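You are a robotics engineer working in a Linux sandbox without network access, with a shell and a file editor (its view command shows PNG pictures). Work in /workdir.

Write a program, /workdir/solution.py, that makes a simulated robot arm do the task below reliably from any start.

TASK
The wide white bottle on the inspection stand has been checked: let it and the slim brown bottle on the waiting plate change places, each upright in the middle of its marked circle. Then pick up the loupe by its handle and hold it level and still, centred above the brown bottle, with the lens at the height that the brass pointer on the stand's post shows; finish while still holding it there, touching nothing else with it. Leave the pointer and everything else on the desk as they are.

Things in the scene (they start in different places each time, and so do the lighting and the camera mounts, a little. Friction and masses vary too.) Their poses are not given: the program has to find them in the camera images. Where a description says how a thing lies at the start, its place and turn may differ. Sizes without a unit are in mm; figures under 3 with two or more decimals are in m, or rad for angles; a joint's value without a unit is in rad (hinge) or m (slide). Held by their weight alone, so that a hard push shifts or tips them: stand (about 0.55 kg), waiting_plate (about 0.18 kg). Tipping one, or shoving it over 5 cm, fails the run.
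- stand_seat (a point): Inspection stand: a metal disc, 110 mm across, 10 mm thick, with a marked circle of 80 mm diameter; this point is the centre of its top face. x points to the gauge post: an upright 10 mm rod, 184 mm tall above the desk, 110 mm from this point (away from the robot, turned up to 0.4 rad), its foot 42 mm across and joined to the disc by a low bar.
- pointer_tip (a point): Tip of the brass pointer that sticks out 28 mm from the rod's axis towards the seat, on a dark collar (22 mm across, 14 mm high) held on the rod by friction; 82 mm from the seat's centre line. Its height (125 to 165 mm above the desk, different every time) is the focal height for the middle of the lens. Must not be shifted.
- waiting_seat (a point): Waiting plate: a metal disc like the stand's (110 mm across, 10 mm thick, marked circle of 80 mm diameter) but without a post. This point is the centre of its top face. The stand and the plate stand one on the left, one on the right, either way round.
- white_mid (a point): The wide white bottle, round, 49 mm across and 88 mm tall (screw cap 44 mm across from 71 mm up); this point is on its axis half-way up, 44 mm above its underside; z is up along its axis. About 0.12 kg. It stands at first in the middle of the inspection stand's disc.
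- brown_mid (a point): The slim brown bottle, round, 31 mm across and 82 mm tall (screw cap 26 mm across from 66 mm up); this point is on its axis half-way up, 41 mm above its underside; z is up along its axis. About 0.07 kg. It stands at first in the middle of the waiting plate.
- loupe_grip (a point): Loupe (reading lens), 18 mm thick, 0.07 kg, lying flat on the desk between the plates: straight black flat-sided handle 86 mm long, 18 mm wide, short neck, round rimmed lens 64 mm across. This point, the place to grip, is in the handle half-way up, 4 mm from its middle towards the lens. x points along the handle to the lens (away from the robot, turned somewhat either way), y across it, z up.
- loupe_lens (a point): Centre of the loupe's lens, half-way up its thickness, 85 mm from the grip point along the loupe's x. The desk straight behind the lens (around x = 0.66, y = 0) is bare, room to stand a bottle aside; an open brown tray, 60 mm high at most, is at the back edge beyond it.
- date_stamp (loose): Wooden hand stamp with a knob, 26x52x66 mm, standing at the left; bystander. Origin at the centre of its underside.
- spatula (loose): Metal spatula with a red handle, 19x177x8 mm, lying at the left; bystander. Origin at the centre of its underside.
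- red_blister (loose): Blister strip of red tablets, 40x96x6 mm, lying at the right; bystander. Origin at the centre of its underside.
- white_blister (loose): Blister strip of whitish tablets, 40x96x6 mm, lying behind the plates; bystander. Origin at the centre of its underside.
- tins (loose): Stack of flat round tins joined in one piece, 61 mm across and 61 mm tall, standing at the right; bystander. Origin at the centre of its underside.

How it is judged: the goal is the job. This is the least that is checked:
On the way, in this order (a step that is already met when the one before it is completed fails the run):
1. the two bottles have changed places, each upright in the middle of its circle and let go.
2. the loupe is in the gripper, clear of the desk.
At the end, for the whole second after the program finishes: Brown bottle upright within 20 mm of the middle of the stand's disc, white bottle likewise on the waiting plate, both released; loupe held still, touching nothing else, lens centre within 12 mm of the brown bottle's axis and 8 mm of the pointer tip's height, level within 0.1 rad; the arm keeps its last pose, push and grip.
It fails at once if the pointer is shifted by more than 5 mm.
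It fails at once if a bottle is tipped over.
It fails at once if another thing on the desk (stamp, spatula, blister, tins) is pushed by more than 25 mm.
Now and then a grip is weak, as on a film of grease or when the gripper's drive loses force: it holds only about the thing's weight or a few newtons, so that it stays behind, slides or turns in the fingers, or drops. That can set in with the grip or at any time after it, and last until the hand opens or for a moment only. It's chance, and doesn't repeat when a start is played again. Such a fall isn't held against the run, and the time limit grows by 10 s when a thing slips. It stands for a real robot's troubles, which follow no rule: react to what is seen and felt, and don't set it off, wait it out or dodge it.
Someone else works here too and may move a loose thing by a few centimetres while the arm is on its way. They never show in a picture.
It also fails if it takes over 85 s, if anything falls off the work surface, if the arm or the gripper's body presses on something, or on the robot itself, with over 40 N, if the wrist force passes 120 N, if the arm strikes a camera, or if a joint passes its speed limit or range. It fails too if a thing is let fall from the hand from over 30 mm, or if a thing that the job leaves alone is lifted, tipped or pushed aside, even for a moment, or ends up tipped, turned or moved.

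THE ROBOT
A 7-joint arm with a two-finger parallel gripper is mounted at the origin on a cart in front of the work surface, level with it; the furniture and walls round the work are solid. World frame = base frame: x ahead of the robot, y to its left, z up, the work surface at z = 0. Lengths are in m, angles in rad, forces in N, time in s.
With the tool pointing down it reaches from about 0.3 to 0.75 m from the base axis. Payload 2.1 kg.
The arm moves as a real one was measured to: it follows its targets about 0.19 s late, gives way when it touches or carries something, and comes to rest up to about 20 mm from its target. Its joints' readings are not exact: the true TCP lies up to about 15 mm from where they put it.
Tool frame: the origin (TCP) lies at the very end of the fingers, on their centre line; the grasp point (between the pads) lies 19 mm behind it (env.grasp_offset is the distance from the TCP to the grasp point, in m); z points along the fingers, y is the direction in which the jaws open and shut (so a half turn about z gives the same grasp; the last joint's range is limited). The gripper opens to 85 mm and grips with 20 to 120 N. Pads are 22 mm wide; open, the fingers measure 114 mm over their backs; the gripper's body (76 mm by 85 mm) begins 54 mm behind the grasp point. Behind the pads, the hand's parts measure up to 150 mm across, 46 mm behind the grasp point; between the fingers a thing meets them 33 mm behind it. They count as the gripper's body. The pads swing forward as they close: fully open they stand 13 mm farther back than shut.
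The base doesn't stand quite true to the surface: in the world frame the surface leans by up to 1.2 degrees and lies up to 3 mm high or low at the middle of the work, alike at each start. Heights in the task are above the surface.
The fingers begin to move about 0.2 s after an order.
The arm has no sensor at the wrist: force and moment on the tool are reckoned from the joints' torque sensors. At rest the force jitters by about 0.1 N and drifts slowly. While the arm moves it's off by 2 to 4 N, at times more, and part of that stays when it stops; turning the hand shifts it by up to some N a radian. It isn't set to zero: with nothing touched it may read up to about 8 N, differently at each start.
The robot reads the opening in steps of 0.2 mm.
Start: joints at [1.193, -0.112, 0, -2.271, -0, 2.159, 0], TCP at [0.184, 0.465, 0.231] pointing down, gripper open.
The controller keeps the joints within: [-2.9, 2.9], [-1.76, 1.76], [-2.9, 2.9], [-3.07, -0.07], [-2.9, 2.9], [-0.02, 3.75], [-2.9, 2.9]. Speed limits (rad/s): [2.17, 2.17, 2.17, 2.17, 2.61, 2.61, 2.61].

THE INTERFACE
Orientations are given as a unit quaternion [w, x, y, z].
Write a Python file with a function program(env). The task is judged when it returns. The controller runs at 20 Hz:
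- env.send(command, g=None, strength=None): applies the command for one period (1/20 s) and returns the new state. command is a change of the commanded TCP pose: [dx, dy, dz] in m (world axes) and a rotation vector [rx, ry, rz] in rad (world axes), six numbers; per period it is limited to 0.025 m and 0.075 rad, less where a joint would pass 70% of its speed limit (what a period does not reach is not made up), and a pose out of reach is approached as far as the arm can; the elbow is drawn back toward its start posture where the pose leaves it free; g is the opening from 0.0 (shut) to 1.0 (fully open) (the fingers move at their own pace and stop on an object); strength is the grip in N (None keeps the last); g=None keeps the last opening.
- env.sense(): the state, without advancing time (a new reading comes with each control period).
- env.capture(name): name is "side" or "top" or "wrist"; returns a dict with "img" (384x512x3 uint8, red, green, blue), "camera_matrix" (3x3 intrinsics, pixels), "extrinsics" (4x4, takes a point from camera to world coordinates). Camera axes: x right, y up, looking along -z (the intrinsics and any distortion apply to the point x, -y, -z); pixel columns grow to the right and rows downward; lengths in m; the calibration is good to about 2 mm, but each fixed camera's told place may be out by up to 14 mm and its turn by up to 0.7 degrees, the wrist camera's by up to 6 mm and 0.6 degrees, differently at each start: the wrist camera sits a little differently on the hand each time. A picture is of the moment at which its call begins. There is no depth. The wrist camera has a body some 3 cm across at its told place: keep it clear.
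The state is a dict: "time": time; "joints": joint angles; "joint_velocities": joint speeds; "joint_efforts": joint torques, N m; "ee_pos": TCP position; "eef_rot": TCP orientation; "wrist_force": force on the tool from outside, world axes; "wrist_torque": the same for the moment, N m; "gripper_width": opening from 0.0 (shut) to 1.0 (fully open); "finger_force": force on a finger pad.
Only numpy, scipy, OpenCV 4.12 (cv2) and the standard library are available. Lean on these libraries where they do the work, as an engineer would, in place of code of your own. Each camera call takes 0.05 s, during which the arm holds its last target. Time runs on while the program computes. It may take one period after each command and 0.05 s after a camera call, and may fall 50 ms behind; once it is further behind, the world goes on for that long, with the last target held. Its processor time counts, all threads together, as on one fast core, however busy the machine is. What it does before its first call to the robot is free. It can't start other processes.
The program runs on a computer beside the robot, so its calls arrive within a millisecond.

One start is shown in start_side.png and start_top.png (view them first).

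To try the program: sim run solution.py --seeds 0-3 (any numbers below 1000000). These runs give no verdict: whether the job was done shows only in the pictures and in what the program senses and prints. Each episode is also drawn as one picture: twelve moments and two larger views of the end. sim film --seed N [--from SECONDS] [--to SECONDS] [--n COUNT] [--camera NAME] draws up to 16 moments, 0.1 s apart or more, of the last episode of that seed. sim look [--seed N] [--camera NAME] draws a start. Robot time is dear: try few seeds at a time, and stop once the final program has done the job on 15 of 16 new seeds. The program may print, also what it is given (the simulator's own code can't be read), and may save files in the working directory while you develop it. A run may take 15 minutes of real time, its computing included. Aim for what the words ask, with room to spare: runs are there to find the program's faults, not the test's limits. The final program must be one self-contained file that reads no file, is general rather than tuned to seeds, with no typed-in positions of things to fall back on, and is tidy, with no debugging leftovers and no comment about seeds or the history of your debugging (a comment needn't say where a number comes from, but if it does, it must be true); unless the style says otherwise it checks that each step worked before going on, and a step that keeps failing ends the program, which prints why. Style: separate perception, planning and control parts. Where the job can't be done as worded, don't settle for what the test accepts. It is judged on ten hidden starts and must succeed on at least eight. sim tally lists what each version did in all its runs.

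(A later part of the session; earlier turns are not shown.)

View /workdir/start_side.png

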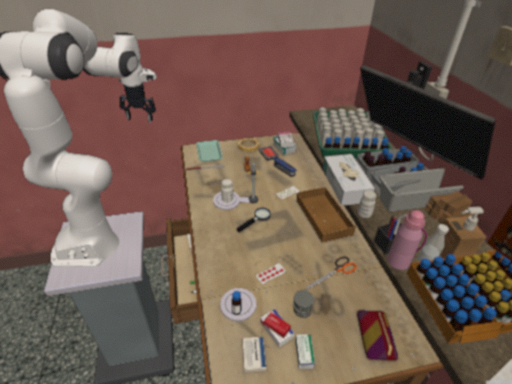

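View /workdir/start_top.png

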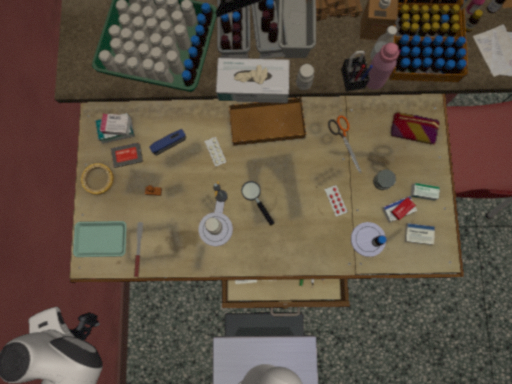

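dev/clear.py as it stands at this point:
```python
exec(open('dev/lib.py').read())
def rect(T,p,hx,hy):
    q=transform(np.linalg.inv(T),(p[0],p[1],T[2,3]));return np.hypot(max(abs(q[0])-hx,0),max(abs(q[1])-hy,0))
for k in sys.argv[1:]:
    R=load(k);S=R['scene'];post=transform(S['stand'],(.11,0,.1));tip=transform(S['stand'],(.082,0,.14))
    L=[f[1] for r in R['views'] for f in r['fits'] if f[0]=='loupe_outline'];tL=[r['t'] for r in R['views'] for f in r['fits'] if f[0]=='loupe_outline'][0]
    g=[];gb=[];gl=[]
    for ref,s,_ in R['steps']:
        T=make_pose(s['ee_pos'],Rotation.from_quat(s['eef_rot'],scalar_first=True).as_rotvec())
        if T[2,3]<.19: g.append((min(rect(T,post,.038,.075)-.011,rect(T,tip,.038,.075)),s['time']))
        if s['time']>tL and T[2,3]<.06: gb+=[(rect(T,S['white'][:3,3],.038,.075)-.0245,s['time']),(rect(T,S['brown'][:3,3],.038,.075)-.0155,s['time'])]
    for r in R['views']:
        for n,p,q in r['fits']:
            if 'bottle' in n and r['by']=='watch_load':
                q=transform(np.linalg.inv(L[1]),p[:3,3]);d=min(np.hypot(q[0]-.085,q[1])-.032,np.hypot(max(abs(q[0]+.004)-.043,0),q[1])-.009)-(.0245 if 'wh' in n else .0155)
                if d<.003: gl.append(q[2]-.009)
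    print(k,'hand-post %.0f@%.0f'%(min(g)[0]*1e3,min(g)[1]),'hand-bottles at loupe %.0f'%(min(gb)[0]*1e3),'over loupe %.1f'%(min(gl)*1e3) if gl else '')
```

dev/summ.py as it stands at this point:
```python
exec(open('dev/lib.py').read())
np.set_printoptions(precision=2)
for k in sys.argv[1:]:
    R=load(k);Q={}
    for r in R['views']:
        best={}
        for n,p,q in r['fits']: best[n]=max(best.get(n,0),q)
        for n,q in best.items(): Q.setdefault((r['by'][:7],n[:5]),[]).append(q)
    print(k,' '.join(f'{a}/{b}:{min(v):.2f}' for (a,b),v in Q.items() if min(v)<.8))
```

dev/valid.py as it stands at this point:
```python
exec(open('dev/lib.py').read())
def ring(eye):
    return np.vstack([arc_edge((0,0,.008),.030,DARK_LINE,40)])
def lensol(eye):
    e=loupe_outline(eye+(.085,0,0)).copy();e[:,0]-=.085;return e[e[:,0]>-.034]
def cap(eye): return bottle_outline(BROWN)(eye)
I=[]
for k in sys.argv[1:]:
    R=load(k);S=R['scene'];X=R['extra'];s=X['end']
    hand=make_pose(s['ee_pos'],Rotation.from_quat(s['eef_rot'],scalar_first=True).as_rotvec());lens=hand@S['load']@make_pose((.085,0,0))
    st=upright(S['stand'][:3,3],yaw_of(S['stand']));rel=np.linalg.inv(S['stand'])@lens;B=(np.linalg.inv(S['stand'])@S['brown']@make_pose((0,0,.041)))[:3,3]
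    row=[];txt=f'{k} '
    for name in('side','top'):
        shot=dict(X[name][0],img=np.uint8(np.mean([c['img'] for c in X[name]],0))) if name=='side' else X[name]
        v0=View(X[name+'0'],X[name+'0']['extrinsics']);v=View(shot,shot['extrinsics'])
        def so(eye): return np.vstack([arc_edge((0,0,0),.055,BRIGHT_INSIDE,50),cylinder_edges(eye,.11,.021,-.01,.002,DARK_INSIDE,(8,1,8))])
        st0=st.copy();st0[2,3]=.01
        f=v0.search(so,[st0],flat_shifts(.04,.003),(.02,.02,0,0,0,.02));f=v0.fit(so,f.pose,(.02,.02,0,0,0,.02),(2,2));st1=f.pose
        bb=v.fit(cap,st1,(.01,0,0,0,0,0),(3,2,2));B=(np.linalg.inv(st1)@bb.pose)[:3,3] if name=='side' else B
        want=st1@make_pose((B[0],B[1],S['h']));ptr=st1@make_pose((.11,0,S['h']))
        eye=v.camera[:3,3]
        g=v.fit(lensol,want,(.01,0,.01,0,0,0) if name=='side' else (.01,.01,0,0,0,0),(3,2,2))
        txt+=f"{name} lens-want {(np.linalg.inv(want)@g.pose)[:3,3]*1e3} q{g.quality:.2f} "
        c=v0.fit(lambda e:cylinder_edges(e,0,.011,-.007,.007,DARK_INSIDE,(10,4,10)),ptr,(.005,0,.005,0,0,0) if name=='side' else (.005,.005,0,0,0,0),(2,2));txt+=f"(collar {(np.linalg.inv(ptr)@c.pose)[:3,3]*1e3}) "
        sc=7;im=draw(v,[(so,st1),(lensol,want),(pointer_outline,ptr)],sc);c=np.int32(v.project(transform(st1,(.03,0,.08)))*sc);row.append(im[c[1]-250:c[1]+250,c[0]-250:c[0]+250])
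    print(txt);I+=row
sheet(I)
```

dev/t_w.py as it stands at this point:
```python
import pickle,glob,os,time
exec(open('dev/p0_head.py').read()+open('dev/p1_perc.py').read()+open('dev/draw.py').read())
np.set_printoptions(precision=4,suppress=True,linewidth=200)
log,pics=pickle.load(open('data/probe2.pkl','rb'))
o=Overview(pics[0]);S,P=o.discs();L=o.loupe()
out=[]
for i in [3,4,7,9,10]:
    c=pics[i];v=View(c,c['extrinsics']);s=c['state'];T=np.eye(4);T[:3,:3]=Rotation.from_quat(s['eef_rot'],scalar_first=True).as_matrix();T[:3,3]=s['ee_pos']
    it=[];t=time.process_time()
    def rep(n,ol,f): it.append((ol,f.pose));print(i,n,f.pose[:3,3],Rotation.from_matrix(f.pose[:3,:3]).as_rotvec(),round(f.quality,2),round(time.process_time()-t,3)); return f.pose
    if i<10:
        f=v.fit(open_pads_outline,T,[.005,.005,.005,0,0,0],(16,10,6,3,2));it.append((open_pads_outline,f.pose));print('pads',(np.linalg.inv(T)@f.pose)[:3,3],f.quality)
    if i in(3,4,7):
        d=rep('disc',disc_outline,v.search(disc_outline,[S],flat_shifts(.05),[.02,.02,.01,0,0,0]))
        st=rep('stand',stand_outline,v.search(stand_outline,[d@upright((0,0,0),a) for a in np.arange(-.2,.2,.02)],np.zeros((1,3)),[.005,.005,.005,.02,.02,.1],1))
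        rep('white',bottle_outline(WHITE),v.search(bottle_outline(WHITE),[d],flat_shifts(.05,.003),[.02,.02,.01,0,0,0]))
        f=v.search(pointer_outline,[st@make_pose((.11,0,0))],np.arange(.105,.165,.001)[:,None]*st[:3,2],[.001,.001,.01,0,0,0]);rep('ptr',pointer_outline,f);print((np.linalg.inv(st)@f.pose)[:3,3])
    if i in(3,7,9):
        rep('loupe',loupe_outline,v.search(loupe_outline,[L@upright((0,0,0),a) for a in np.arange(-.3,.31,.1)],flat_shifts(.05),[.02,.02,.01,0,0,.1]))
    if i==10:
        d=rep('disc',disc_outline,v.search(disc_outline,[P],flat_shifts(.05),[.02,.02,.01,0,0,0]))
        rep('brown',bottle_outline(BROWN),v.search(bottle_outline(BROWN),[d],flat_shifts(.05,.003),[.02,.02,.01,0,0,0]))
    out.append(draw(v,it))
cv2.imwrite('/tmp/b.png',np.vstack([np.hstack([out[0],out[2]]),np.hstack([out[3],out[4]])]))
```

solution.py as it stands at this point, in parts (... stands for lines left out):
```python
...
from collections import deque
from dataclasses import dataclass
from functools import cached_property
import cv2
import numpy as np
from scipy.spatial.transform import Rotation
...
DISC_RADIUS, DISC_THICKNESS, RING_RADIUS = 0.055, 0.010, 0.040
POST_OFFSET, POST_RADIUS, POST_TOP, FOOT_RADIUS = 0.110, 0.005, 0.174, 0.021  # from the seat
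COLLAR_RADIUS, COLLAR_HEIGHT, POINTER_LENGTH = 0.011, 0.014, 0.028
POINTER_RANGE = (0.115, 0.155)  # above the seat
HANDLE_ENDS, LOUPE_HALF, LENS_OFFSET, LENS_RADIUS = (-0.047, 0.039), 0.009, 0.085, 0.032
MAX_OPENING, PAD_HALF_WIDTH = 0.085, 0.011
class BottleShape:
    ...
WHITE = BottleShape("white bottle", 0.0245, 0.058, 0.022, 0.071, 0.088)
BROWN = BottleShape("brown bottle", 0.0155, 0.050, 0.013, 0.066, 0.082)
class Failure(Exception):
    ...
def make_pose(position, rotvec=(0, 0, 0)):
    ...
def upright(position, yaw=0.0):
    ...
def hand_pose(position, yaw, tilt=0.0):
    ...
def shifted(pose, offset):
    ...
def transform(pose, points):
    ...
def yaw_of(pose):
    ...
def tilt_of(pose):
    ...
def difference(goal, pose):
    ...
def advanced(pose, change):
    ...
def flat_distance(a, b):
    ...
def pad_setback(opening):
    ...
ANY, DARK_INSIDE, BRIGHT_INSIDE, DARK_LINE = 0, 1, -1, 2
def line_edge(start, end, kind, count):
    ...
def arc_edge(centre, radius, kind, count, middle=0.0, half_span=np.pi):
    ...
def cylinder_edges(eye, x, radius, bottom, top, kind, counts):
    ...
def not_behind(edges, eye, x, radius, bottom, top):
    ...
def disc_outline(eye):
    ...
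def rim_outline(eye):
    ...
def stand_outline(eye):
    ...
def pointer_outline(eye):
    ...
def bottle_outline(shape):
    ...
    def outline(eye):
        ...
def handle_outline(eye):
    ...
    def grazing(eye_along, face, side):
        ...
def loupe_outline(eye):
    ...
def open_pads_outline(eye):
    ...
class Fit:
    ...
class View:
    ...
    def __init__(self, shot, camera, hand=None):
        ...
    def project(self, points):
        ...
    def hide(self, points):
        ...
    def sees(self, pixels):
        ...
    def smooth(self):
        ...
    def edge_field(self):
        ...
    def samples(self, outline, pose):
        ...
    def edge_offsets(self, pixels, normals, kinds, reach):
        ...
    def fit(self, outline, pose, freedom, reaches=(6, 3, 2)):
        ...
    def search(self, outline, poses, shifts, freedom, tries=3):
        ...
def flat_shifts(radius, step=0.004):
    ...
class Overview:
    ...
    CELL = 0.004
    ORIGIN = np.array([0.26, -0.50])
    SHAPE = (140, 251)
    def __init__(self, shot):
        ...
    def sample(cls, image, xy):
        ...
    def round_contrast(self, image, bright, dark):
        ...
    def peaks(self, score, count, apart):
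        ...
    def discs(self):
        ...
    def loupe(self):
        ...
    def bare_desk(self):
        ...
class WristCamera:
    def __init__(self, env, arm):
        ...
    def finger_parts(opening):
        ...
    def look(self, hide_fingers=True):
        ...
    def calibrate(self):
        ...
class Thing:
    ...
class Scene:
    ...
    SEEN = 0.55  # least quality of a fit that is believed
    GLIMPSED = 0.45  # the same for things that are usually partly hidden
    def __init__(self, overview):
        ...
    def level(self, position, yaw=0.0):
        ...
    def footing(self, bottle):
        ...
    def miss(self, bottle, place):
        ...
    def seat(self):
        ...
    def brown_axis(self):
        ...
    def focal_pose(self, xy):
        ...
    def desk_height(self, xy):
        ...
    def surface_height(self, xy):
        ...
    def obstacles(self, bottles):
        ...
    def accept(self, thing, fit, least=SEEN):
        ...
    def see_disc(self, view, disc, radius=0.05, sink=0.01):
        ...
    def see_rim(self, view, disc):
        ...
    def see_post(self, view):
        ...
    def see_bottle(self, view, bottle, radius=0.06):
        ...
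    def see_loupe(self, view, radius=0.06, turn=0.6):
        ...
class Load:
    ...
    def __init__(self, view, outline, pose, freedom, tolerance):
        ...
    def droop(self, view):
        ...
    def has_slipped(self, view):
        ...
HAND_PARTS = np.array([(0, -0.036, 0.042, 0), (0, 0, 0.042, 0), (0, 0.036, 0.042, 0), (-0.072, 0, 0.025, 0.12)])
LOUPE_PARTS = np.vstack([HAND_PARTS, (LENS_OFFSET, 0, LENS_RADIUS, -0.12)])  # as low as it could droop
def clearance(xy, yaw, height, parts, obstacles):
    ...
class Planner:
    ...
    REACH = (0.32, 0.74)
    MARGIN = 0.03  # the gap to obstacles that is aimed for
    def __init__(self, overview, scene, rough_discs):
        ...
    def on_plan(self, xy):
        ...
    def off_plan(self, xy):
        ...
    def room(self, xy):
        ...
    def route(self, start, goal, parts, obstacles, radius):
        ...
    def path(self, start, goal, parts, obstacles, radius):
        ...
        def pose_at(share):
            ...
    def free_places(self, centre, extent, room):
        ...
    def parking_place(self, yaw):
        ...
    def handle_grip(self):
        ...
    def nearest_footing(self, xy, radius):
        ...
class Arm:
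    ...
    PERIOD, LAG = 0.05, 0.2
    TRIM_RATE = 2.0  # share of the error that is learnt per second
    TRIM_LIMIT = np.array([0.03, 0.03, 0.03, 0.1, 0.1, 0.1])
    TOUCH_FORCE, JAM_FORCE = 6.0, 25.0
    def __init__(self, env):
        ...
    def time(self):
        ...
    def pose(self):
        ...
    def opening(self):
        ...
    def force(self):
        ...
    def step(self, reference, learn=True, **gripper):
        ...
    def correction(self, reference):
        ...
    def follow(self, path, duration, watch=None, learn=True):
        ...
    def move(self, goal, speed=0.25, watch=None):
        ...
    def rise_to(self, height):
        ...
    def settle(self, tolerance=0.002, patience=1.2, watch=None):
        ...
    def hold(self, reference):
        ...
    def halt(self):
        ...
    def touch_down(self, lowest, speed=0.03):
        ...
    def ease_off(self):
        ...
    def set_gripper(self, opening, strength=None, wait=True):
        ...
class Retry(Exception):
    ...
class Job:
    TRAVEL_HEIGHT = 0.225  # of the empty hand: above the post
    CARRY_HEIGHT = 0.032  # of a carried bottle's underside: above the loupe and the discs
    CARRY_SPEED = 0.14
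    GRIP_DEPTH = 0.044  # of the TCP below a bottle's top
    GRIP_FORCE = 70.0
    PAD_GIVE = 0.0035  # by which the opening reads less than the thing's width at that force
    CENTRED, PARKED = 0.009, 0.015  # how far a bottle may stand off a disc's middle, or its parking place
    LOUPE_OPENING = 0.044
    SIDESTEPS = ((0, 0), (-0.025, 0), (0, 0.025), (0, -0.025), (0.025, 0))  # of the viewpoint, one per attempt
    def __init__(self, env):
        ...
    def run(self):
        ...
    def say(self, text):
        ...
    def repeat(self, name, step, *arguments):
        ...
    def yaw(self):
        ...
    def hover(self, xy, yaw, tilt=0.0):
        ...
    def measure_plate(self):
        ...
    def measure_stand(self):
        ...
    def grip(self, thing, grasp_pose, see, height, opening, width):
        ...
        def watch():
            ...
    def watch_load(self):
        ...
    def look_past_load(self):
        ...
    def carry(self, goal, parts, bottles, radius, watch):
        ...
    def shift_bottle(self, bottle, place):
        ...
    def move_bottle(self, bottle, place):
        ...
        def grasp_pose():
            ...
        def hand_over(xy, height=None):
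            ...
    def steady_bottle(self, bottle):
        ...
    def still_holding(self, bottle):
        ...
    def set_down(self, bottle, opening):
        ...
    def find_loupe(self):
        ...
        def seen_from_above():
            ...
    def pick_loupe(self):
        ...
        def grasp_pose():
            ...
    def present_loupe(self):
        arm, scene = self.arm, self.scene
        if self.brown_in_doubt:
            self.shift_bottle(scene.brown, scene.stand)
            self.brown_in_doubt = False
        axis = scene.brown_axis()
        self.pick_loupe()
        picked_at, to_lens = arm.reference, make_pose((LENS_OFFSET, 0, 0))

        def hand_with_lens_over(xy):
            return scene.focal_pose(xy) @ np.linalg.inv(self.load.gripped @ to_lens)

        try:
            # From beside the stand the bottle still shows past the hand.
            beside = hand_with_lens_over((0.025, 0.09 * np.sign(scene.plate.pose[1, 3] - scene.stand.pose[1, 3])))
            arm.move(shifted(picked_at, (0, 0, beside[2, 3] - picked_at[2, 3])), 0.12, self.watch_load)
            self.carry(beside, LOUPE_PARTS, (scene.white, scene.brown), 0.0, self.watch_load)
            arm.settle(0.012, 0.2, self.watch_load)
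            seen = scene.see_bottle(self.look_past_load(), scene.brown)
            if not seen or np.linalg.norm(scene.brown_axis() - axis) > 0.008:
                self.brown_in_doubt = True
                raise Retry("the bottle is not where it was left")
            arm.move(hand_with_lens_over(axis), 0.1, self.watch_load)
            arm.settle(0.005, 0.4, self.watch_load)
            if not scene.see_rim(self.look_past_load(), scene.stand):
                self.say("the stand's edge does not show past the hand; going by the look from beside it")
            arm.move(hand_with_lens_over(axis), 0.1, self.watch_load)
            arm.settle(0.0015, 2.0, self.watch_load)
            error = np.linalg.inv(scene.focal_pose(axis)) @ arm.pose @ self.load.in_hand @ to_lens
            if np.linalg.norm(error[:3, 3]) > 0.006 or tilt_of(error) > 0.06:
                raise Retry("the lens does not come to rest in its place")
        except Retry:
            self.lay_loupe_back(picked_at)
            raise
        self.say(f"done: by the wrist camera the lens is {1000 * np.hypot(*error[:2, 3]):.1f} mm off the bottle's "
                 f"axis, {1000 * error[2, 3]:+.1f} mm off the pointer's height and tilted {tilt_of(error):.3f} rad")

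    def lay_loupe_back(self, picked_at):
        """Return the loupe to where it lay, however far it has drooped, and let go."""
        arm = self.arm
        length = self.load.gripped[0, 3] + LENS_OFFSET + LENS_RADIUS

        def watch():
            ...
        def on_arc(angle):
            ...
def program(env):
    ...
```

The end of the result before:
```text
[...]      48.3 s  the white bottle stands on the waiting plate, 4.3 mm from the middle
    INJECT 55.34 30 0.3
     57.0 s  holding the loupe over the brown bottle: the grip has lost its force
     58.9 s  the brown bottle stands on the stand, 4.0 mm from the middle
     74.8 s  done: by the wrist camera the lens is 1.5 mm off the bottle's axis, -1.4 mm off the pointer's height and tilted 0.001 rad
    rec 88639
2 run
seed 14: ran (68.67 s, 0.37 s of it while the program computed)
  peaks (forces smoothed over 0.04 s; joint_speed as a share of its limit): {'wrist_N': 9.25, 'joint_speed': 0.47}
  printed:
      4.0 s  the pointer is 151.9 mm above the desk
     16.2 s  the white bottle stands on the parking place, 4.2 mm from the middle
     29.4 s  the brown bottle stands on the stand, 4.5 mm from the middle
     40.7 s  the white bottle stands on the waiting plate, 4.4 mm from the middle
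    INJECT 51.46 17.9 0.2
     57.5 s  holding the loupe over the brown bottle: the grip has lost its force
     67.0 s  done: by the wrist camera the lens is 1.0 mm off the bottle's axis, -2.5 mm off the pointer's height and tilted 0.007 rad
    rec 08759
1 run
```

```bash
cd /workdir; K="53734 88639 08759"; python3 dev/valid.py $K; python3 dev/summ.py $K; python3 dev/clear.py $K; python3 - <<'E'
exec(open('dev/lib.py').read())
I=[]
for k in "53734 88639 08759".split():
    R=load(k);r=[r for r in R['views'] if any(f[0]=='pointer_outline' for f in r['fits'])][0];I.append(tile(r,1.2,False));print(R['scene']['stand'][:2,2]*100)
    print(max((round(float(np.linalg.norm(s['wrist_force']-R['steps'][i-8][1]['wrist_force'])),1),round(s['time'],1)) for i,(_,s,_) in enumerate(R['steps']) if i>8))
for k in "53734 08759".split():
    R=load(k);I+=[tile(r,1.2,False) for r in R['views'] if r['by']=='lay_loupe_back']
R=load('88639');I+=[tile(at(R,t),1.2,False) for t in(25.75,27.7,55.4,58.9,64.5)]
sheet(I,3,'/tmp/b.png')
steps(load('08759'),51.3,58,4)
E
```

View /tmp/b.png

```text
53734 side lens-want [2.1 0.  1.9] q1.00 (collar [ 0.9  0.  -0.6]) top lens-want [2.8 1.5 0. ] q0.52 (collar [ 0.8 -2.1  0. ]) 
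88639 side lens-want [2.4 0.  1.8] q0.95 (collar [-0.2  0.  -0.2]) top lens-want [4.6 1.7 0. ] q0.44 (collar [-0.5 -1.3  0. ]) 
08759 side lens-want [  3.5   0.  -10. ] q0.98 (collar [-1.5  0.  -1.8]) top lens-want [2.4 1.4 0. ] q0.74 (collar [-0.6 -0.4  0. ]) 
53734 hover/disc_:0.77 hover/point:0.79 grip/disc_:0.78 watch_l/white:0.76 shift_b/disc_:0.59
88639 hover/point:0.65 grip/disc_:0.69 watch_l/brown:0.78 shift_b/disc_:0.72 watch/loupe:0.74 lay_lou/handl:0.20
08759 hover/disc_:0.78 grip/disc_:0.76 look_pa/disc_:0.80 shift_b/disc_:0.69
53734 hand-post 28@16 hand-bottles at loupe 120 over loupe -9.0
88639 hand-post 32@33 hand-bottles at loupe 81 over loupe -15.4
08759 hand-post 11@46 hand-bottles at loupe 104 
[-2.2  0.7]
(10.6, 66.3)
[-2.7 -0.5]
(13.2, 67.7)
[-2.3  2.6]
(20.6, 14.7)
51.41 [ 442.9 -199.5  154.1] [-13.9  24.    4.3 -13.4 -17.9   0.9] [-4.1 -1.3  3.4] [ 0.9  3.2 -1.5] 16.0 72.8
51.81 [ 451.5 -236.6  150.4] [ 0.8 -2.6 -0.9  0.5  1.5 -0.4] [-4.1 -1.3  1.7] [ 4.7  3.5 -0.8] 18.0 2.4
52.01 [ 450.7 -238.6  147.8] [ 0.1 -4.6 -3.4  1.9  6.4 -1.7] [-4.1 -1.3  1.7] [ 1.8  2.7 -1.3] 16.0 71.3
52.26 [ 450.9 -237.9  147.7] [ 0.3 -3.9 -3.5  2.1  6.6 -0.4] [-4.2  0.3  3.1] [1.6 2.7 0.8] 16.0 71.3
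52.46 [ 451.4 -237.1  147.7] [ 0.8 -4.3 -3.5  2.2  6.5  0.2] [-4.5  1.8  4.5] [ 2.9  0.8 -0.9] 16.0 71.3
52.66 [ 451.9 -234.1  148.2] [  2.  -11.5  -3.    2.    5.3  -2.8] [-5.1  1.8  5.8] [ 1.1  0.9 -1.8] 16.0 71.3
52.86 [ 451.6 -223.1  149.2] [  1.2 -20.1  -2.    3.2   4.3  -1. ] [-5.8  1.8  6.8] [ 1.9 -0.5 -1.5] 16.0 71.3
53.06 [ 451.5 -203.5  150.5] [ -3.8 -27.6  -0.7   4.3   3.3   2.6] [-5.8  1.8  7.3] [ 1.4  1.1 -1. ] 16.0 71.3
53.26 [ 455.8 -176.6  152.2] [-12.7 -31.4   1.    2.6   0.4  -1.3] [-5.8  1.8  7.2] [0.4 0.9 1.4] 16.0 71.4
53.46 [ 466.8 -143.7  153. ] [-24.9 -27.6   1.8  -1.   -3.3  -2.2] [-5.8  1.8  6.5] [ 0.9  1.6 -2.2] 16.0 71.4
53.66 [ 483.4 -112.9  156.3] [-39.1 -19.1   5.   -6.  -14.9  -0.8] [-5.8  1.8  5.1] [ 1.3  3.1 -0.7] 16.0 71.4
53.86 [513.1 -91.6 158.5] [-42.9 -11.8   7.3  -8.2 -29.9   1.1] [-5.8  1.8  2.4] [ 1.8  2.2 -1.9] 16.0 71.4
54.06 [545.4 -78.9 155.8] [-42.   -4.7   4.6  -4.7 -23.7   2.2] [-5.8  1.8  0. ] [ 0.2  3.8 -2.2] 16.0 71.4
54.26 [577.  -73.7 151.6] [-35.6   1.9   0.4  -0.6 -11.4  -5. ] [-5.8  1.7 -0.7] [ 1.4  2.8 -0.7] 16.0 71.4
54.46 [603.  -74.7 148.4] [-25.3   6.5  -2.8   2.1  -2.7 -14.8] [-5.8  1.3 -0. ] [ 0.1  1.6 -1.9] 16.0 71.4
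54.66 [620.2 -78.2 147.2] [-13.9   7.   -4.1   2.9   1.7  -9.6] [-5.8  1.3  1.5] [ 3.4  1.3 -2.6] 16.0 71.4
54.91 [628.  -82.8 147.7] [-6.4  2.2 -3.5  1.6  2.8 -4.7] [-5.2  0.8  3.4] [ 2.6  3.  -2.6] 16.0 71.4
55.11 [629.2 -83.2 149.4] [-5.3  1.6 -1.1  1.3  2.1 -4. ] [-2.9  0.1  4.3] [ 1.5  3.3 -2.8] 16.0 71.4
55.31 [630.2 -83.8 150.1] [-4.3  1.  14.4  0.9  1.3 -2.4] [-1.1 -0.4  4.3] [-1.6  4.1 -2. ] 16.0 71.4
55.51 [627.1 -84.2 137.9] [-7.4  0.5 32.4  3.2 18.3 -2.2] [ 1.3 -0.6  4.3] [1.4 3.2 0.5] 16.0 71.4
55.71 [630.6 -84.5 109.1] [-4.   0.2 39.5  5.3 19.1 -1.6] [ 3.7 -0.7  4.3] [ 1.5  3.  -2. ] 16.0 71.4
55.91 [634.8 -84.4  70.7] [ 0.3  0.4 31.7  6.8 13.2 -0.3] [ 4.1 -0.9  4.3] [3.9 3.  1.8] 16.0 71.4
56.11 [635.7 -84.2  38. ] [ 1.2  0.6 14.6  7.3 10.   0.8] [ 3.7 -1.1  4.3] [ 4.   1.4 -1.4] 16.0 71.4
56.31 [635.7 -84.4  22.4] [1.3 0.6 2.2 5.9 7.8 1.5] [ 3.4 -1.2  4.3] [ 2.2  2.  -1.7] 16.0 71.4
56.51 [636.6 -84.7  21.1] [2.3 0.6 8.9 3.9 4.2 2. ] [ 3.4 -1.2  4.3] [ 1.8  2.5 -0.4] 16.0 71.4
56.71 [636.5 -85.2  17.1] [2.2 0.1 5.1 2.9 3.4 1.9] [ 3.4 -1.2  4.3] [ 0.5  2.  -1.7] 16.0 71.4
56.91 [636.1 -85.4  14.7] [ 1.8 -0.1  0.8  2.2  4.4  1.9] [ 3.4 -1.2  4.3] [ 1.4  0.9 -0.8] 16.0 71.4
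57.11 [636.1 -85.4  14.7] [ 1.8 -0.1  0.8  1.4  4.3  2.3] [ 3.4 -1.2  4.3] [ 0.8  2.5 -0.6] 16.0 71.4
57.31 [636.5 -85.6  14.9] [ 2.2 -0.2  1.   0.5  3.1  2.6] [ 3.4 -1.2  4.3] [ 1.7  2.1 -0.8] 43.3 0.0
57.56 [636.5 -85.8  14.8] [ 2.2 -0.5  0.9 -0.4  3.   2.7] [ 3.4 -1.2  4.3] [2.  2.6 0.1] 44.1 0.0
57.91 [636.6 -86.   14.9] [ 1.  -0.1  3.2 -1.   2.4 -0.8] [ 2.5 -1.1  3.1] [0.5 2.2 0.5] 44.1 0.0
```

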